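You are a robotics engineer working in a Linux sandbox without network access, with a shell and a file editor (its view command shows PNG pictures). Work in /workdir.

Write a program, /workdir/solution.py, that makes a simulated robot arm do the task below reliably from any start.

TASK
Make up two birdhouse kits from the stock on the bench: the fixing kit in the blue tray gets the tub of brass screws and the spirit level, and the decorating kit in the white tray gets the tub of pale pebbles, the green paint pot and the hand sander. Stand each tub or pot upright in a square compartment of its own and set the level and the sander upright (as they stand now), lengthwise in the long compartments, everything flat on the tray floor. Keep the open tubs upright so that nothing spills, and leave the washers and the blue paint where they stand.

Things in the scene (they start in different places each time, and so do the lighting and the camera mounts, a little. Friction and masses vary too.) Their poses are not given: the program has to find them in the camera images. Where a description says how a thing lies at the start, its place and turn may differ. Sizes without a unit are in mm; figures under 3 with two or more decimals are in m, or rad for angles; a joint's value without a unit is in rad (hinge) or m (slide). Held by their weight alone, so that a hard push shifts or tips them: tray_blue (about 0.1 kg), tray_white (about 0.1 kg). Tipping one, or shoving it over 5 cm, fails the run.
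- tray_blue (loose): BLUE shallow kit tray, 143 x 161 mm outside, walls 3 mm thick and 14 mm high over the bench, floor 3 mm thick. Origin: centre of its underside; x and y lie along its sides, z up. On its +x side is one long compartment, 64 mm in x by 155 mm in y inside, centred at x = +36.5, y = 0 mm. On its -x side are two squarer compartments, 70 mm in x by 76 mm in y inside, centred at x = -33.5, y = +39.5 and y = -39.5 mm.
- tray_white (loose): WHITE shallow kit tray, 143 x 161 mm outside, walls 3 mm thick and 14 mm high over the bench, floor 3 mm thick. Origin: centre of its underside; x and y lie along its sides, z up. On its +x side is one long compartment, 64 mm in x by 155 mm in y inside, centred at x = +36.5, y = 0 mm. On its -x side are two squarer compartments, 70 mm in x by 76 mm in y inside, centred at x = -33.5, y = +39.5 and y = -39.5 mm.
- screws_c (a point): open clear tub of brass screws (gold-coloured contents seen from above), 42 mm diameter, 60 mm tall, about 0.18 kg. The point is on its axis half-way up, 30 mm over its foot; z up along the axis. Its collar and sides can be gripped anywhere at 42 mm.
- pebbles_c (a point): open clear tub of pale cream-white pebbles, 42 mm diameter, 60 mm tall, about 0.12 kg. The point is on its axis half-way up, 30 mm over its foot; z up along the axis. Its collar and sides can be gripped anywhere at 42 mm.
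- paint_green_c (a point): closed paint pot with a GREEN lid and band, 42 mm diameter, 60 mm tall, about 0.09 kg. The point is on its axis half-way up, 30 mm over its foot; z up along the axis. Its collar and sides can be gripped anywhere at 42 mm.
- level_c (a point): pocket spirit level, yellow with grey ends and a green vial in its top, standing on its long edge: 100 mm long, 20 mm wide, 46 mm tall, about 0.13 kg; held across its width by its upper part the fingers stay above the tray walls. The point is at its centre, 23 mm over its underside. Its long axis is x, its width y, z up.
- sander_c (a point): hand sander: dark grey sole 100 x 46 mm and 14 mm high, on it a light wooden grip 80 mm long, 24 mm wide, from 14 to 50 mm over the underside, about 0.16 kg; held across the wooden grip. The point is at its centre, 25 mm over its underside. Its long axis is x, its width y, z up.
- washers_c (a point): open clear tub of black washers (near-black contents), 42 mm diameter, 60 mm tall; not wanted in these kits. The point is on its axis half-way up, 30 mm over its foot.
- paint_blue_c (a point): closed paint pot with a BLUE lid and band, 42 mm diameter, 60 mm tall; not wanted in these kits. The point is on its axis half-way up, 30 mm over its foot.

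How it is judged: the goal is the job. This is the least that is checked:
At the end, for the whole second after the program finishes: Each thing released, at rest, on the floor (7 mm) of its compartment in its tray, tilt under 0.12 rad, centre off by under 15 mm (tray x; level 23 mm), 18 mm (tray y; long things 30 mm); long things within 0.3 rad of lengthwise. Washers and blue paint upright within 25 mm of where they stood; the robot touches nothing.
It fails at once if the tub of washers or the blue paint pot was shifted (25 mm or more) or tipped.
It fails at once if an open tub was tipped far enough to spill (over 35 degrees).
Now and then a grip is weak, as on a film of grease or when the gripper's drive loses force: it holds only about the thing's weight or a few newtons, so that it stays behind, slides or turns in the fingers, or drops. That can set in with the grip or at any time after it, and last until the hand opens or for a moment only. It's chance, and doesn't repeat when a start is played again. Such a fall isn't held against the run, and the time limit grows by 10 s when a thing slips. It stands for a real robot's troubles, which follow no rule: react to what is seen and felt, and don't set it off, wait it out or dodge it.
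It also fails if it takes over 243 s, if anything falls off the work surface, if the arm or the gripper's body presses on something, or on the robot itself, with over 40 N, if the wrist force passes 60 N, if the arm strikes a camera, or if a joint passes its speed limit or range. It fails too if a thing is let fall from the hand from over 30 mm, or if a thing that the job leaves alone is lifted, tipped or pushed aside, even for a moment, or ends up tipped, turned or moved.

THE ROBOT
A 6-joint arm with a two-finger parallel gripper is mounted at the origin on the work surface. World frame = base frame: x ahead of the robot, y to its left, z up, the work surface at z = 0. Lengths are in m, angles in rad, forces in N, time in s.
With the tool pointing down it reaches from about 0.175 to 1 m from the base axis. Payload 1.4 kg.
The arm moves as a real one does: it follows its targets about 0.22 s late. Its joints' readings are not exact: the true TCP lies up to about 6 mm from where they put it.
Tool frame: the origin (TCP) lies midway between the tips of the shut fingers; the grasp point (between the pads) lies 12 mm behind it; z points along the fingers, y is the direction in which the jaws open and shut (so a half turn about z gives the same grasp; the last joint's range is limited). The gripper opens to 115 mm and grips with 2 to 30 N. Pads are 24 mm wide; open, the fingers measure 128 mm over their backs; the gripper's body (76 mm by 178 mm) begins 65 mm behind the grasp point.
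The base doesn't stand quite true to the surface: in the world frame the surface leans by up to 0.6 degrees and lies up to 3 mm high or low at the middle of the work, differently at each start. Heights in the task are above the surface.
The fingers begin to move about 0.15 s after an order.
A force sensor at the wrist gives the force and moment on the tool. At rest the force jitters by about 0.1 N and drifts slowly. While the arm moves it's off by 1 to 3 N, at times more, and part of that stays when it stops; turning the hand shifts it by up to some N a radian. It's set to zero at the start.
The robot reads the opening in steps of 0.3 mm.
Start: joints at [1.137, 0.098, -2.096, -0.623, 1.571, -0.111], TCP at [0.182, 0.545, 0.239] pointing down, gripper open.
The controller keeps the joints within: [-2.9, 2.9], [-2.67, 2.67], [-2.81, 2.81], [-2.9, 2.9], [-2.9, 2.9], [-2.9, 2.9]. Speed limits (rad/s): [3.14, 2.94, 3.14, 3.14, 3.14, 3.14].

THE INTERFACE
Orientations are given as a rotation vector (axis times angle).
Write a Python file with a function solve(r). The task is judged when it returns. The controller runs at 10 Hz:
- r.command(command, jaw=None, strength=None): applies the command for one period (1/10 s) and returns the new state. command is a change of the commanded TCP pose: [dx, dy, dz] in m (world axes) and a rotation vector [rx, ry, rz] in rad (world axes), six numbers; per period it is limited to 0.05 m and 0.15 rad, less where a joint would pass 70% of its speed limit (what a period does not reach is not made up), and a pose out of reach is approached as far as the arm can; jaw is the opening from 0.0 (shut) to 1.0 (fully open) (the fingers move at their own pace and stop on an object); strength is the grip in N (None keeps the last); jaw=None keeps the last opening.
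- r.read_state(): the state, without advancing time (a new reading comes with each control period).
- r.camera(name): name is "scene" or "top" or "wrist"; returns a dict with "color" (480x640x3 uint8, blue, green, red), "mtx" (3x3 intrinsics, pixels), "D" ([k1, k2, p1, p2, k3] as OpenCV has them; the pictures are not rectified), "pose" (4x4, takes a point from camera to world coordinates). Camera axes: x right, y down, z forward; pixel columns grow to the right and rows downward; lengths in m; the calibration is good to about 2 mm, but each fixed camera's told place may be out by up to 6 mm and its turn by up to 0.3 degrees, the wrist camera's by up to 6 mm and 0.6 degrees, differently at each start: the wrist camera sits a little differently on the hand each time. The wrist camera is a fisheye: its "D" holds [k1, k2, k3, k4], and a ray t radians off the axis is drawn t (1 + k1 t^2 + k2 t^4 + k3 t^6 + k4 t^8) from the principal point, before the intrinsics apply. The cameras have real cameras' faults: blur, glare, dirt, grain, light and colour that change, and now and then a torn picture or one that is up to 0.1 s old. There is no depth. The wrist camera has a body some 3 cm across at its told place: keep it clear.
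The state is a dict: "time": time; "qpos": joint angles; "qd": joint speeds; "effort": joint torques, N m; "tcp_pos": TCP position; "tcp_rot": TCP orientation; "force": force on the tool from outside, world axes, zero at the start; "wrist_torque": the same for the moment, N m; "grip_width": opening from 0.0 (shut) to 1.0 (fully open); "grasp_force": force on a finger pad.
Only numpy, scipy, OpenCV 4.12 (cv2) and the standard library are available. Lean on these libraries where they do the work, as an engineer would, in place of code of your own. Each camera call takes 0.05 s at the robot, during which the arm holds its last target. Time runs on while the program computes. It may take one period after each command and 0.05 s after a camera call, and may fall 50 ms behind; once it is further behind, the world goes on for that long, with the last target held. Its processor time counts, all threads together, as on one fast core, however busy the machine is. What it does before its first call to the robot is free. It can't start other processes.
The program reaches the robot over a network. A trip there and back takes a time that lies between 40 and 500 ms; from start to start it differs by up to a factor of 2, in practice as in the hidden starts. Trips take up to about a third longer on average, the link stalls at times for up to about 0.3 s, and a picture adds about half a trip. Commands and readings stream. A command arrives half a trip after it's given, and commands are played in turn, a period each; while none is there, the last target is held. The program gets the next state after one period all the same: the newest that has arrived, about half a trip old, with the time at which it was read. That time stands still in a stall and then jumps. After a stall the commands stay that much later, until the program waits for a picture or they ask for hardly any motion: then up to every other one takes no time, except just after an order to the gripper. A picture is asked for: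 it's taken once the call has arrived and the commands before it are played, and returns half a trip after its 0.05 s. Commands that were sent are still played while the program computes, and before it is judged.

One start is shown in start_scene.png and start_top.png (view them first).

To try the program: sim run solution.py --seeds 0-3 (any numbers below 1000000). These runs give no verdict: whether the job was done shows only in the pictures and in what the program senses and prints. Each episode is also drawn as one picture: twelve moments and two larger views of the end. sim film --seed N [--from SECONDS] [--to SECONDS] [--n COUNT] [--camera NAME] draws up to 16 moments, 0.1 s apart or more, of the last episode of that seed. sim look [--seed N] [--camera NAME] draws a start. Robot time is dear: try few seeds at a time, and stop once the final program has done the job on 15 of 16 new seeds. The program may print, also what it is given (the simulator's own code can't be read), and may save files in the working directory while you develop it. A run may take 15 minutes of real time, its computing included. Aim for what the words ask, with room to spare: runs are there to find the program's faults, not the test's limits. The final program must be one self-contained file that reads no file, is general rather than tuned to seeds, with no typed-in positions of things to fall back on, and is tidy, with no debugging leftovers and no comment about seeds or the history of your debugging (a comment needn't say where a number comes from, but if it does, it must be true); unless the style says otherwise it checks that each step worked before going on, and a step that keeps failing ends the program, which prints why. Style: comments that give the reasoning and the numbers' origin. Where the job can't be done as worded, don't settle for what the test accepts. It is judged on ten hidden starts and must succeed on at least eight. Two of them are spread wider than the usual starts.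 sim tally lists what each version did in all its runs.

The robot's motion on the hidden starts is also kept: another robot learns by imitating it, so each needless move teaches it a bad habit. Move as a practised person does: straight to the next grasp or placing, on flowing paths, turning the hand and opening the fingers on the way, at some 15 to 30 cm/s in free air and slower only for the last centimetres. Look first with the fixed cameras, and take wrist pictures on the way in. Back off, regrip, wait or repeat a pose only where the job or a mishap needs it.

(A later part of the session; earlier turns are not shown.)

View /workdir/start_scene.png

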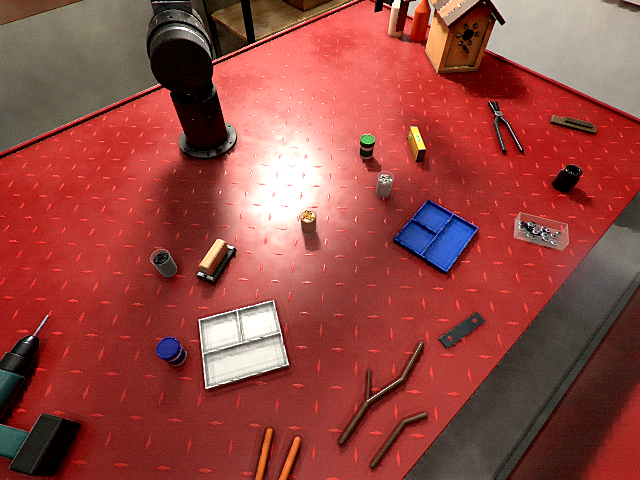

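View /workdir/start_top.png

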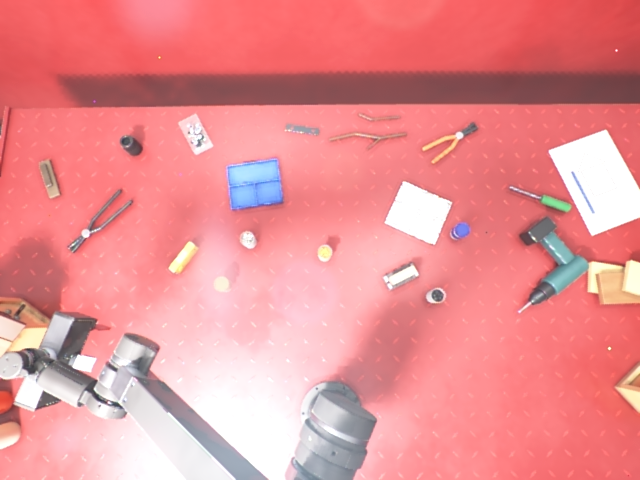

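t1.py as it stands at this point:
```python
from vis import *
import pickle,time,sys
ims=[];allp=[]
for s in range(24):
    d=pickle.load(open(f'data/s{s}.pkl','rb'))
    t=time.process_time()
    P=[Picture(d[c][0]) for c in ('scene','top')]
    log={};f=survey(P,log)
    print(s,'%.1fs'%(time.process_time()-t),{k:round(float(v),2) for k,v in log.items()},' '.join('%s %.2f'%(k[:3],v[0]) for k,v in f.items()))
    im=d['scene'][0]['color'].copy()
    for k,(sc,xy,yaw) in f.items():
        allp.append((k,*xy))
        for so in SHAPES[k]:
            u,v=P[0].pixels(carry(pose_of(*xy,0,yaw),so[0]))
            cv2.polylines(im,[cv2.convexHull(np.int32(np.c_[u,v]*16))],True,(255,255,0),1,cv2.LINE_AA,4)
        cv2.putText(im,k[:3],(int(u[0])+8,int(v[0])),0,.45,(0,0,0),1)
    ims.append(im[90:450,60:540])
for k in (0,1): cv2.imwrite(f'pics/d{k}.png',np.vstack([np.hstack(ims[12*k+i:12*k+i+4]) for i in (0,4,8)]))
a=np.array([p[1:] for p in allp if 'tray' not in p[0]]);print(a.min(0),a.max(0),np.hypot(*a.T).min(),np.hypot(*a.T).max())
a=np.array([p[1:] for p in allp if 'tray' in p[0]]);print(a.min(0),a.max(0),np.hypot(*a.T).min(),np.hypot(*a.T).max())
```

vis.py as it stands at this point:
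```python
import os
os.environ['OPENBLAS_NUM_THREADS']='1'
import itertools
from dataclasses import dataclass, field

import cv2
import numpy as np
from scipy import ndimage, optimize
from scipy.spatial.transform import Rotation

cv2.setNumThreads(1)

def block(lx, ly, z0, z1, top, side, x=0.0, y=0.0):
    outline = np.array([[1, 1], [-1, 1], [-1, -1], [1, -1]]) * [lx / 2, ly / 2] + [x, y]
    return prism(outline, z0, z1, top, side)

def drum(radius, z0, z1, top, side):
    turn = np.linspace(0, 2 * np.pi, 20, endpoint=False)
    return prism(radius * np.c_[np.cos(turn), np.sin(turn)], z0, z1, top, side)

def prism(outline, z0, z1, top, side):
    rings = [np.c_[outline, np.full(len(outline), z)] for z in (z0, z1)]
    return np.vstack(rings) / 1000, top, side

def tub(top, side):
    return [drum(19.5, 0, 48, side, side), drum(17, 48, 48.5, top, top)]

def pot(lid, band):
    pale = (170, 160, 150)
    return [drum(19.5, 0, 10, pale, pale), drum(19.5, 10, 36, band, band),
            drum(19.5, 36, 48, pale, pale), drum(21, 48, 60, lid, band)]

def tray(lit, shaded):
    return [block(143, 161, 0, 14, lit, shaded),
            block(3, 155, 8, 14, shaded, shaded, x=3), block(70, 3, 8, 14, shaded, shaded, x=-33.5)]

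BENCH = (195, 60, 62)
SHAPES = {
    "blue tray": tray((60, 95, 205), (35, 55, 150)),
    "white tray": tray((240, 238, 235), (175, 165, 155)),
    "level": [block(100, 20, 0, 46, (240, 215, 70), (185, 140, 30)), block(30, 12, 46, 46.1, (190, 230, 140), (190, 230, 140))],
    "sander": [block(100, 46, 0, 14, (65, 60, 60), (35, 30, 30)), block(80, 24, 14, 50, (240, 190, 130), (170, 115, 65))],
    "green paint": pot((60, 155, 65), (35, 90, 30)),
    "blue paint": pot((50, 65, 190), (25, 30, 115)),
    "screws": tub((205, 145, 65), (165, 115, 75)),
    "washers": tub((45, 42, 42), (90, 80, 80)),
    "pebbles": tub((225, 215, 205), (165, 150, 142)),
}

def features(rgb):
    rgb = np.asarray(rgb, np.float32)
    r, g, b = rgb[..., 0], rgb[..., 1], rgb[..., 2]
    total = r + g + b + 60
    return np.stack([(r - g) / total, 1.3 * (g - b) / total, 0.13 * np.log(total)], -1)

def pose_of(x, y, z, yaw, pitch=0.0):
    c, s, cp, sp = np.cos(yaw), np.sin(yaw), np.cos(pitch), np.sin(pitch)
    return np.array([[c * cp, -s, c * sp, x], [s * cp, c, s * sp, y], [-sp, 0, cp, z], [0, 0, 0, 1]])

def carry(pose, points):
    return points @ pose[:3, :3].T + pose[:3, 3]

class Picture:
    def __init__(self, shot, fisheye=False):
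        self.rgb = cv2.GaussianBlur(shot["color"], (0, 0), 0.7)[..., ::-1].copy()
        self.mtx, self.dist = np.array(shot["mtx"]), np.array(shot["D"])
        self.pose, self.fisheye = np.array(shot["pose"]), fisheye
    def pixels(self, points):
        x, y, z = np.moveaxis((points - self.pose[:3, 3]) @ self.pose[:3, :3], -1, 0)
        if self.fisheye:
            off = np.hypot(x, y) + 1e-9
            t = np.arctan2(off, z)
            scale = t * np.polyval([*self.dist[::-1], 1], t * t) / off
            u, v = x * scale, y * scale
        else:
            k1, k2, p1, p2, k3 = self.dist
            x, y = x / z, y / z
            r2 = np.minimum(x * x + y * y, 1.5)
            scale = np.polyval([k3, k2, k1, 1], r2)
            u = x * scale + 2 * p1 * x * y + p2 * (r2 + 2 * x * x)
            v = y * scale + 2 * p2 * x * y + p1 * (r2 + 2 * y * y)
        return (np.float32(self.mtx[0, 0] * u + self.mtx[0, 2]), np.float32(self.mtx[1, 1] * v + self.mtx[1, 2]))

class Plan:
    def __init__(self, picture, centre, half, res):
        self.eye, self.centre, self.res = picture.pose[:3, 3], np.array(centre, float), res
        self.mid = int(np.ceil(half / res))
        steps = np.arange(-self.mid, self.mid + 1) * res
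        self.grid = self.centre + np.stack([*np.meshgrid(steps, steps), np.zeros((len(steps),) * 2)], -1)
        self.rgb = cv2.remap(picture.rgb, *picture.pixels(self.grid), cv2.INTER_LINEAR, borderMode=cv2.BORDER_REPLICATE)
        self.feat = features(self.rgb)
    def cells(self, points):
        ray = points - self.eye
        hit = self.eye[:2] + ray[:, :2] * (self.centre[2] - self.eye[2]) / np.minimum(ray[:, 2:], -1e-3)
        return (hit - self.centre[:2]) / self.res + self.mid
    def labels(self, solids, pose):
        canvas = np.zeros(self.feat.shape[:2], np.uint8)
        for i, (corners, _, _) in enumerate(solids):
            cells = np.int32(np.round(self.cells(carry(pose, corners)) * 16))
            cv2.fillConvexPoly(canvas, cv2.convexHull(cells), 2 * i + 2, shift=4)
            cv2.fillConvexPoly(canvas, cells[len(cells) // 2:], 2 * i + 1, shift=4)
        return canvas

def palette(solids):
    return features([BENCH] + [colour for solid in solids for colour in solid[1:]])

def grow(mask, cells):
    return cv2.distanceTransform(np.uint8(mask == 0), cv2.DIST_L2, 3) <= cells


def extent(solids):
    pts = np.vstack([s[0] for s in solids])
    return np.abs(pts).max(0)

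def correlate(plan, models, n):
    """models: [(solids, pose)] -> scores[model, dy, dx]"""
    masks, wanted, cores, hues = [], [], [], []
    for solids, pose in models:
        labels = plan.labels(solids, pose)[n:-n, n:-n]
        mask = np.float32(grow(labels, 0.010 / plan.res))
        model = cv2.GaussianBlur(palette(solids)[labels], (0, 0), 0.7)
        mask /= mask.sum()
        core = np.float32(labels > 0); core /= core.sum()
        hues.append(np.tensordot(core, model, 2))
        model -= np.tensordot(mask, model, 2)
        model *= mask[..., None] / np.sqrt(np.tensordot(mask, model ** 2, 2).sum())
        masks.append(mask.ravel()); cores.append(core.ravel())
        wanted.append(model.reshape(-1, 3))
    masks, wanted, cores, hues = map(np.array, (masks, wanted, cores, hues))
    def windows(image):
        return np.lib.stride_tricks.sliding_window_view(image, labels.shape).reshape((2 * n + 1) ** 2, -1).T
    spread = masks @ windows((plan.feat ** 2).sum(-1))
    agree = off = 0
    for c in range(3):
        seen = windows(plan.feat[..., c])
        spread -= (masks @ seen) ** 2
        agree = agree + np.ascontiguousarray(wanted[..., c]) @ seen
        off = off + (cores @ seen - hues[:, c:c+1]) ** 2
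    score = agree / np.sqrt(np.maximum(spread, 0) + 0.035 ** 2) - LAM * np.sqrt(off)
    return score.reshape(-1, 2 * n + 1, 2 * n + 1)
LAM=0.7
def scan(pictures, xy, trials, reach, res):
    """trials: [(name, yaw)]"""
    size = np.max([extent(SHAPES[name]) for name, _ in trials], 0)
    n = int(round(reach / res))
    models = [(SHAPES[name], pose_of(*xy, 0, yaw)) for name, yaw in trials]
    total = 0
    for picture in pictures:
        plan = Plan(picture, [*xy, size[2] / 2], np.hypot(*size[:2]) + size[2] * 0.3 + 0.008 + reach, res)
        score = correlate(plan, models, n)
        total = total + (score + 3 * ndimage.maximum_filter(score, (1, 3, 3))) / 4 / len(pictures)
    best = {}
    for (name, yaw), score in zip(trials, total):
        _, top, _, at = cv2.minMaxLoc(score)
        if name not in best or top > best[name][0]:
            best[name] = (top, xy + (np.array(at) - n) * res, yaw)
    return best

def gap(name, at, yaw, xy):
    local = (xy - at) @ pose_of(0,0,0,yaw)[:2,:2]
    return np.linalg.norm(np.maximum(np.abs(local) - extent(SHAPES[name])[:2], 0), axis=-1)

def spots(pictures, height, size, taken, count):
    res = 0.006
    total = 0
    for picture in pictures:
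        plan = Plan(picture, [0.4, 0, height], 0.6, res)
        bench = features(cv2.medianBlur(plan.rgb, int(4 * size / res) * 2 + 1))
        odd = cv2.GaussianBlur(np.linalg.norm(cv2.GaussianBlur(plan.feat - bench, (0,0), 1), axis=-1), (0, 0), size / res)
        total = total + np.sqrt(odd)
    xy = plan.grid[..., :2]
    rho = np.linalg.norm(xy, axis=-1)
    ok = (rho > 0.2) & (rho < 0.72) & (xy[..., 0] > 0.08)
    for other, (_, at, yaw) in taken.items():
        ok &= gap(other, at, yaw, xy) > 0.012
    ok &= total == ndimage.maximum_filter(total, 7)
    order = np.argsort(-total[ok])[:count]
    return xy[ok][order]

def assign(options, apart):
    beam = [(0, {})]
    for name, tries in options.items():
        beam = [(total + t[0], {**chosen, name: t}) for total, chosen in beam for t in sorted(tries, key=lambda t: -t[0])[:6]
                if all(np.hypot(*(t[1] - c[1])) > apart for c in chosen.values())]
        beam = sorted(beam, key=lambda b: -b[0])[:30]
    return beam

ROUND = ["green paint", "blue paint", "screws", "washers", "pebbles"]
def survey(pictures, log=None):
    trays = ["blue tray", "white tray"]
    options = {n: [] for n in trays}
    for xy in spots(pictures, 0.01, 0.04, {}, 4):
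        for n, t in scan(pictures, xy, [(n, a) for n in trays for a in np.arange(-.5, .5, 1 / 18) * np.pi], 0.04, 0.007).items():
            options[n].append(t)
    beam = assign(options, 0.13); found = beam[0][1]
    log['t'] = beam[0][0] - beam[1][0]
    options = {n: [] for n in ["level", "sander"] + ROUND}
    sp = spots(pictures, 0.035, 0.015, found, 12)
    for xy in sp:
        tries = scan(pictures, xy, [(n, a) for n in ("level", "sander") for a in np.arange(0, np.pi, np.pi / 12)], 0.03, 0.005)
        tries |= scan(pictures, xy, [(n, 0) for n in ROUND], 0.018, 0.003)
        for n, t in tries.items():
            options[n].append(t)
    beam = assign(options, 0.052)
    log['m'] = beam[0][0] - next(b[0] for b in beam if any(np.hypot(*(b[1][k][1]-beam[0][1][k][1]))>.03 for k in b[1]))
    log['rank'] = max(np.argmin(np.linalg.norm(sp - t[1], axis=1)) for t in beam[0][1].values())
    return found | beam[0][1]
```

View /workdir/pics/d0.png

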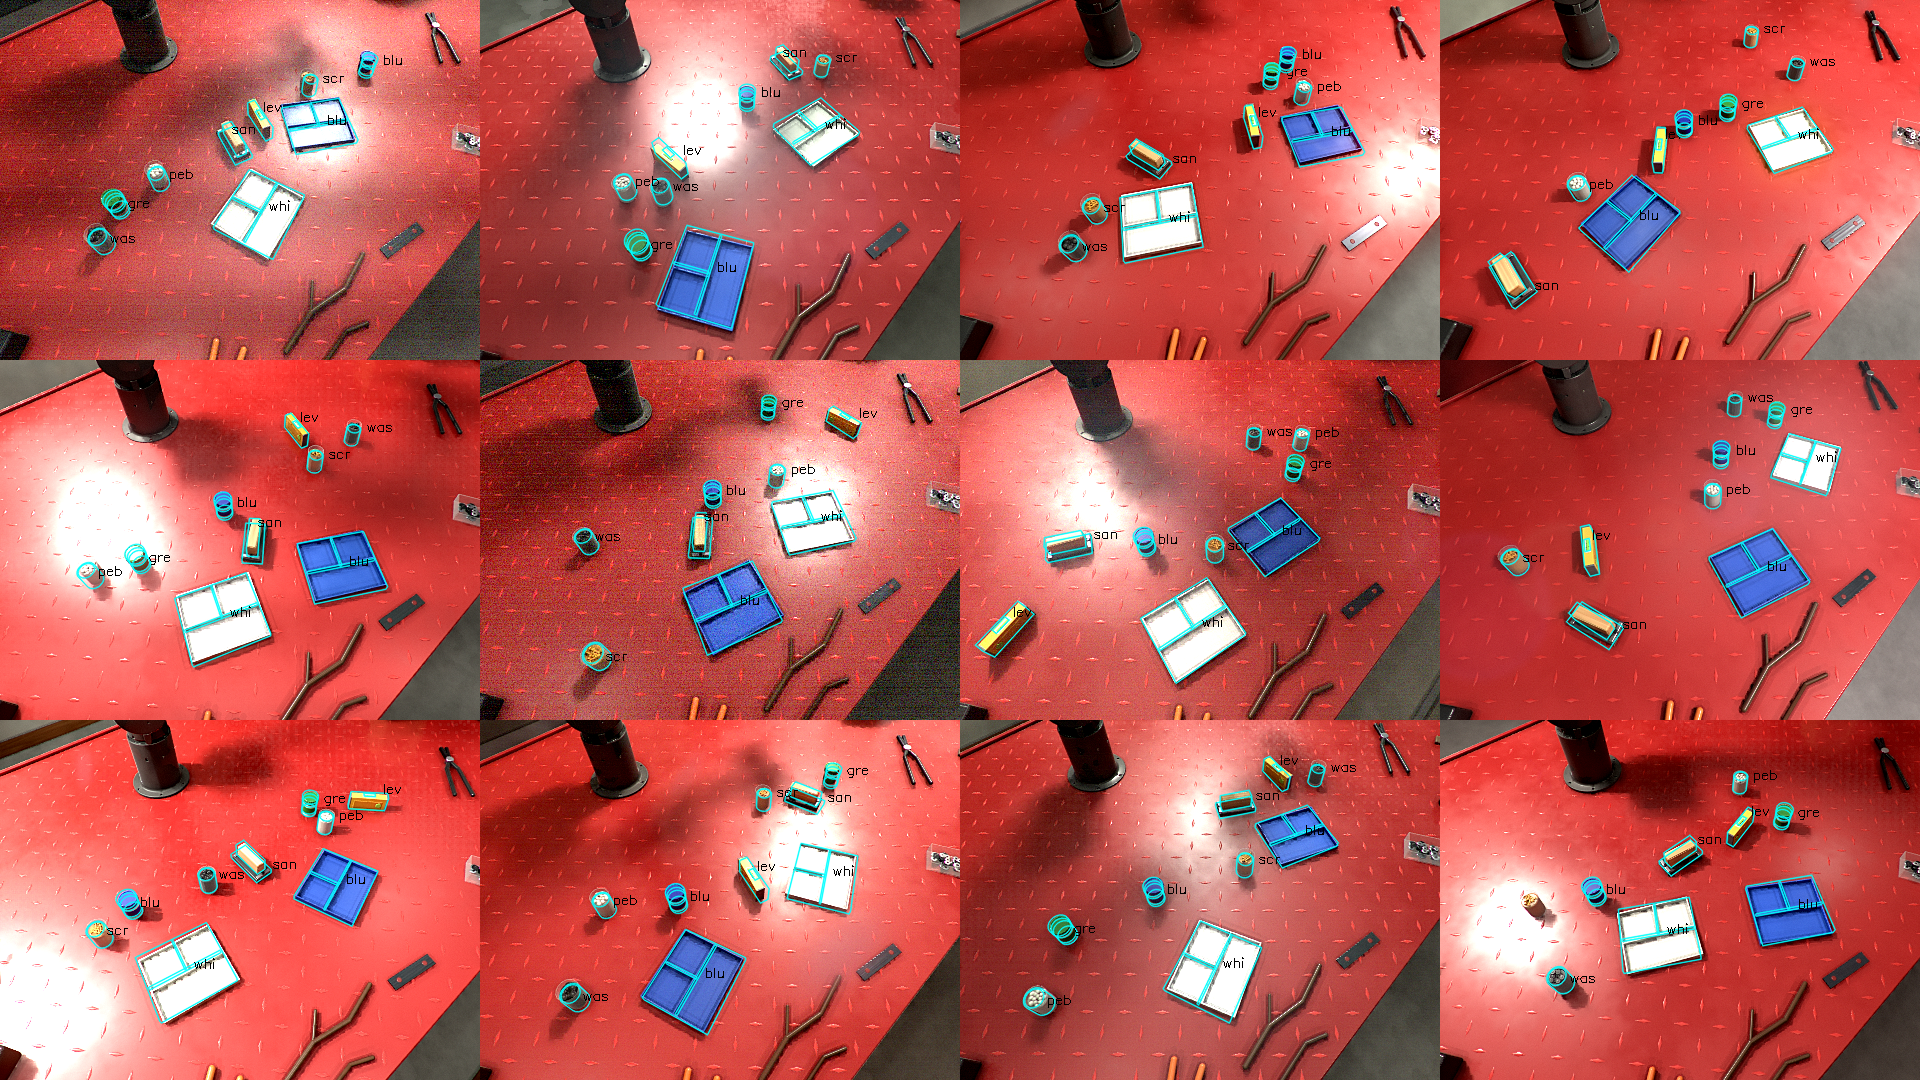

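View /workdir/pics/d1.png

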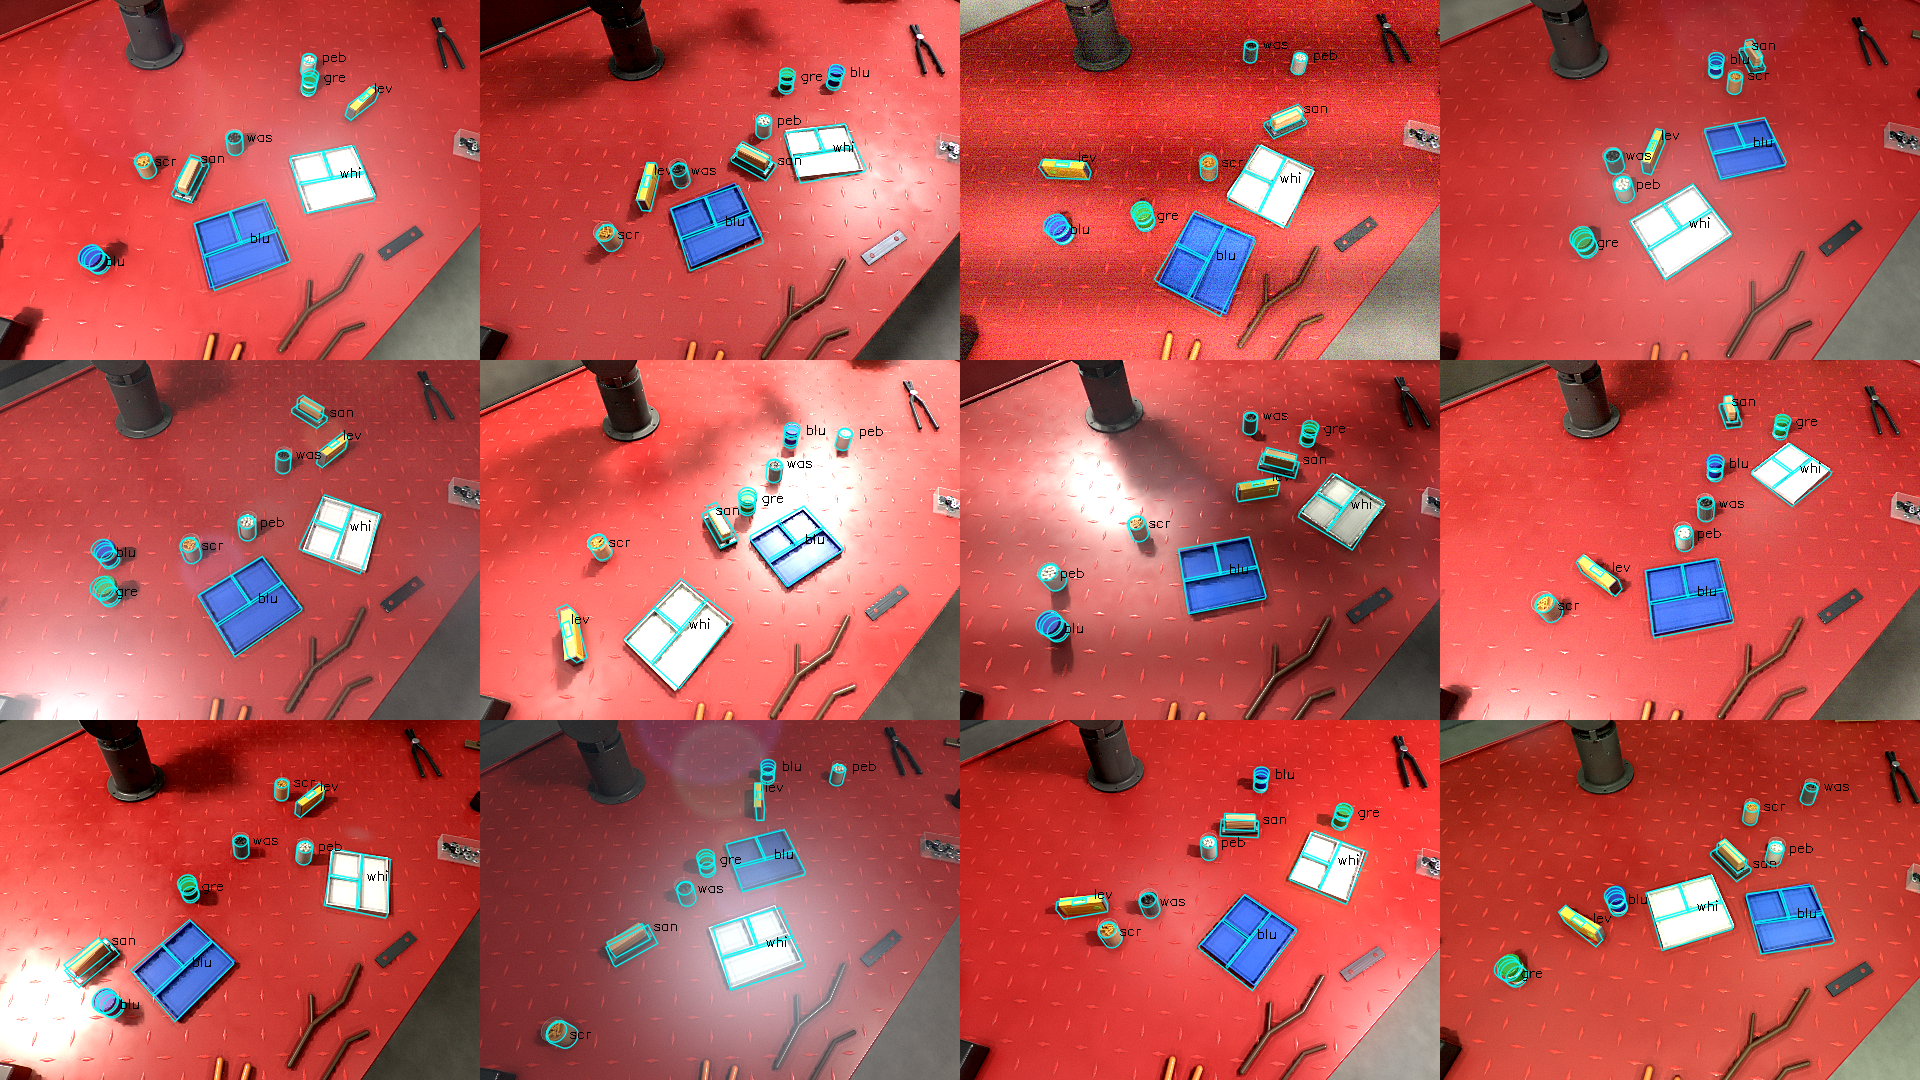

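```bash
cd /workdir; python3 - <<'E'
s=open('vis.py').read()
s=s.replace('''def palette(solids):
    return features([BENCH] + [colour for solid in solids for colour in solid[1:]])
''','''HT,HS=0.6,0.25
def palette(solids, bench):
    glare = np.clip((bench[1] - BENCH[1]) / (255 - BENCH[1]), 0, 1)
    colours = np.array([solid[1:] for solid in solids], float)
    colours += (255 - colours) * glare * np.array([[HT], [HS]])
    return features([bench, *colours.reshape(-1, 3)])
''').replace("palette(solids)[labels]","palette(solids, plan.bench)[labels]")
s=s.replace("        self.feat = features(self.rgb)\n","""        self.feat = features(self.rgb)
        rim = np.vstack([self.rgb[[0, -1]].reshape(-1, 3), self.rgb[:, [0, -1]].reshape(-1, 3)])
        self.bench = np.median(rim if half > .14 else self.rgb.reshape(-1,3), 0)
""").replace("rho > 0.2)","rho > 0.25)")
open('vis.py','w').write(s)
E
python3 t1.py
```

View /workdir/pics/d0.png

```text
0 1.5s {'t': 0.59, 'm': 0.23, 'rank': 7.0} blu 0.51 whi 0.78 lev 0.49 san 0.68 gre 0.71 blu 0.51 scr 0.46 was 0.74 peb 0.74
1 1.4s {'t': 0.6, 'm': 0.34, 'rank': 7.0} blu 0.83 whi 0.77 lev 0.50 san 0.67 gre 0.72 blu 0.70 scr 0.71 was 0.72 peb 0.77
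2 1.3s {'t': 0.79, 'm': 0.22, 'rank': 7.0} blu 0.77 whi 0.88 lev 0.62 san 0.77 gre 0.67 blu 0.63 scr 0.78 was 0.82 peb 0.74
3 1.3s {'t': 0.7, 'm': 0.23, 'rank': 7.0} blu 0.78 whi 0.81 lev 0.72 san 0.76 gre 0.74 blu 0.77 scr 0.77 was 0.72 peb 0.86
4 1.5s {'t': 0.74, 'm': 0.07, 'rank': 7.0} blu 0.87 whi 0.84 lev 0.76 san 0.75 gre 0.47 blu 0.77 scr 0.74 was 0.80 peb 0.56
5 1.4s {'t': 0.5, 'm': 0.16, 'rank': 7.0} blu 0.66 whi 0.57 lev 0.44 san 0.54 gre 0.69 blu 0.67 scr 0.68 was 0.68 peb 0.54
6 1.5s {'t': 0.83, 'm': 0.23, 'rank': 7.0} blu 0.82 whi 0.85 lev 0.62 san 0.61 gre 0.74 blu 0.73 scr 0.71 was 0.82 peb 0.85
7 1.5s {'t': 0.8, 'm': 0.27, 'rank': 7.0} blu 0.83 whi 0.83 lev 0.75 san 0.76 gre 0.70 blu 0.73 scr 0.79 was 0.83 peb 0.84
8 1.5s {'t': 0.74, 'm': 0.21, 'rank': 7.0} blu 0.85 whi 0.83 lev 0.71 san 0.71 gre 0.79 blu 0.69 scr 0.67 was 0.83 peb 0.88
9 1.4s {'t': 0.48, 'm': 0.17, 'rank': 7.0} blu 0.75 whi 0.62 lev 0.37 san 0.45 gre 0.51 blu 0.67 scr 0.49 was 0.68 peb 0.69
10 1.7s {'t': 0.78, 'm': 0.22, 'rank': 7.0} blu 0.79 whi 0.83 lev 0.64 san 0.67 gre 0.76 blu 0.76 scr 0.70 was 0.76 peb 0.86
11 1.6s {'t': 0.55, 'm': 0.19, 'rank': 7.0} blu 0.59 whi 0.69 lev 0.61 san 0.46 gre 0.76 blu 0.49 scr 0.32 was 0.63 peb 0.75
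12 1.4s {'t': 0.75, 'm': 0.23, 'rank': 7.0} blu 0.86 whi 0.86 lev 0.60 san 0.75 gre 0.76 blu 0.63 scr 0.79 was 0.84 peb 0.67
13 1.4s {'t': 0.68, 'm': 0.25, 'rank': 7.0} blu 0.83 whi 0.75 lev 0.71 san 0.74 gre 0.66 blu 0.63 scr 0.75 was 0.79 peb 0.75
14 1.4s {'t': 0.56, 'm': 0.24, 'rank': 7.0} blu 0.58 whi 0.81 lev 0.71 san 0.75 gre 0.76 blu 0.78 scr 0.80 was 0.79 peb 0.80
15 1.3s {'t': 0.7, 'm': 0.3, 'rank': 7.0} blu 0.87 whi 0.82 lev 0.69 san 0.79 gre 0.59 blu 0.80 scr 0.82 was 0.79 peb 0.77
16 1.5s {'t': 0.71, 'm': 0.25, 'rank': 7.0} blu 0.84 whi 0.82 lev 0.65 san 0.77 gre 0.60 blu 0.63 scr 0.68 was 0.82 peb 0.78
17 1.4s {'t': 0.59, 'm': 0.19, 'rank': 7.0} blu 0.59 whi 0.84 lev 0.66 san 0.69 gre 0.69 blu 0.72 scr 0.74 was 0.64 peb 0.60
18 1.4s {'t': 0.67, 'm': 0.21, 'rank': 7.0} blu 0.78 whi 0.79 lev 0.68 san 0.65 gre 0.77 blu 0.68 scr 0.48 was 0.69 peb 0.77
19 1.3s {'t': 0.76, 'm': 0.25, 'rank': 7.0} blu 0.87 whi 0.82 lev 0.64 san 0.75 gre 0.78 blu 0.80 scr 0.68 was 0.77 peb 0.80
20 1.4s {'t': 0.79, 'm': 0.21, 'rank': 6.0} blu 0.82 whi 0.84 lev 0.66 san 0.48 gre 0.78 blu 0.54 scr 0.81 was 0.81 peb 0.87
21 1.5s {'t': 0.58, 'm': 0.24, 'rank': 7.0} blu 0.71 whi 0.69 lev 0.49 san 0.64 gre 0.64 blu 0.60 scr 0.72 was 0.66 peb 0.73
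22 1.5s {'t': 0.65, 'm': 0.24, 'rank': 7.0} blu 0.86 whi 0.74 lev 0.64 san 0.71 gre 0.70 blu 0.77 scr 0.81 was 0.80 peb 0.83
23 1.5s {'t': 0.75, 'm': 0.26, 'rank': 7.0} blu 0.83 whi 0.83 lev 0.65 san 0.77 gre 0.72 blu 0.76 scr 0.81 was 0.81 peb 0.82
[ 0.261 -0.489] [0.577 0.462] 0.4105812952388358 0.7052070617910743
[ 0.516 -0.275] [0.701 0.299] 0.523790034269458 0.7192509993041372
```

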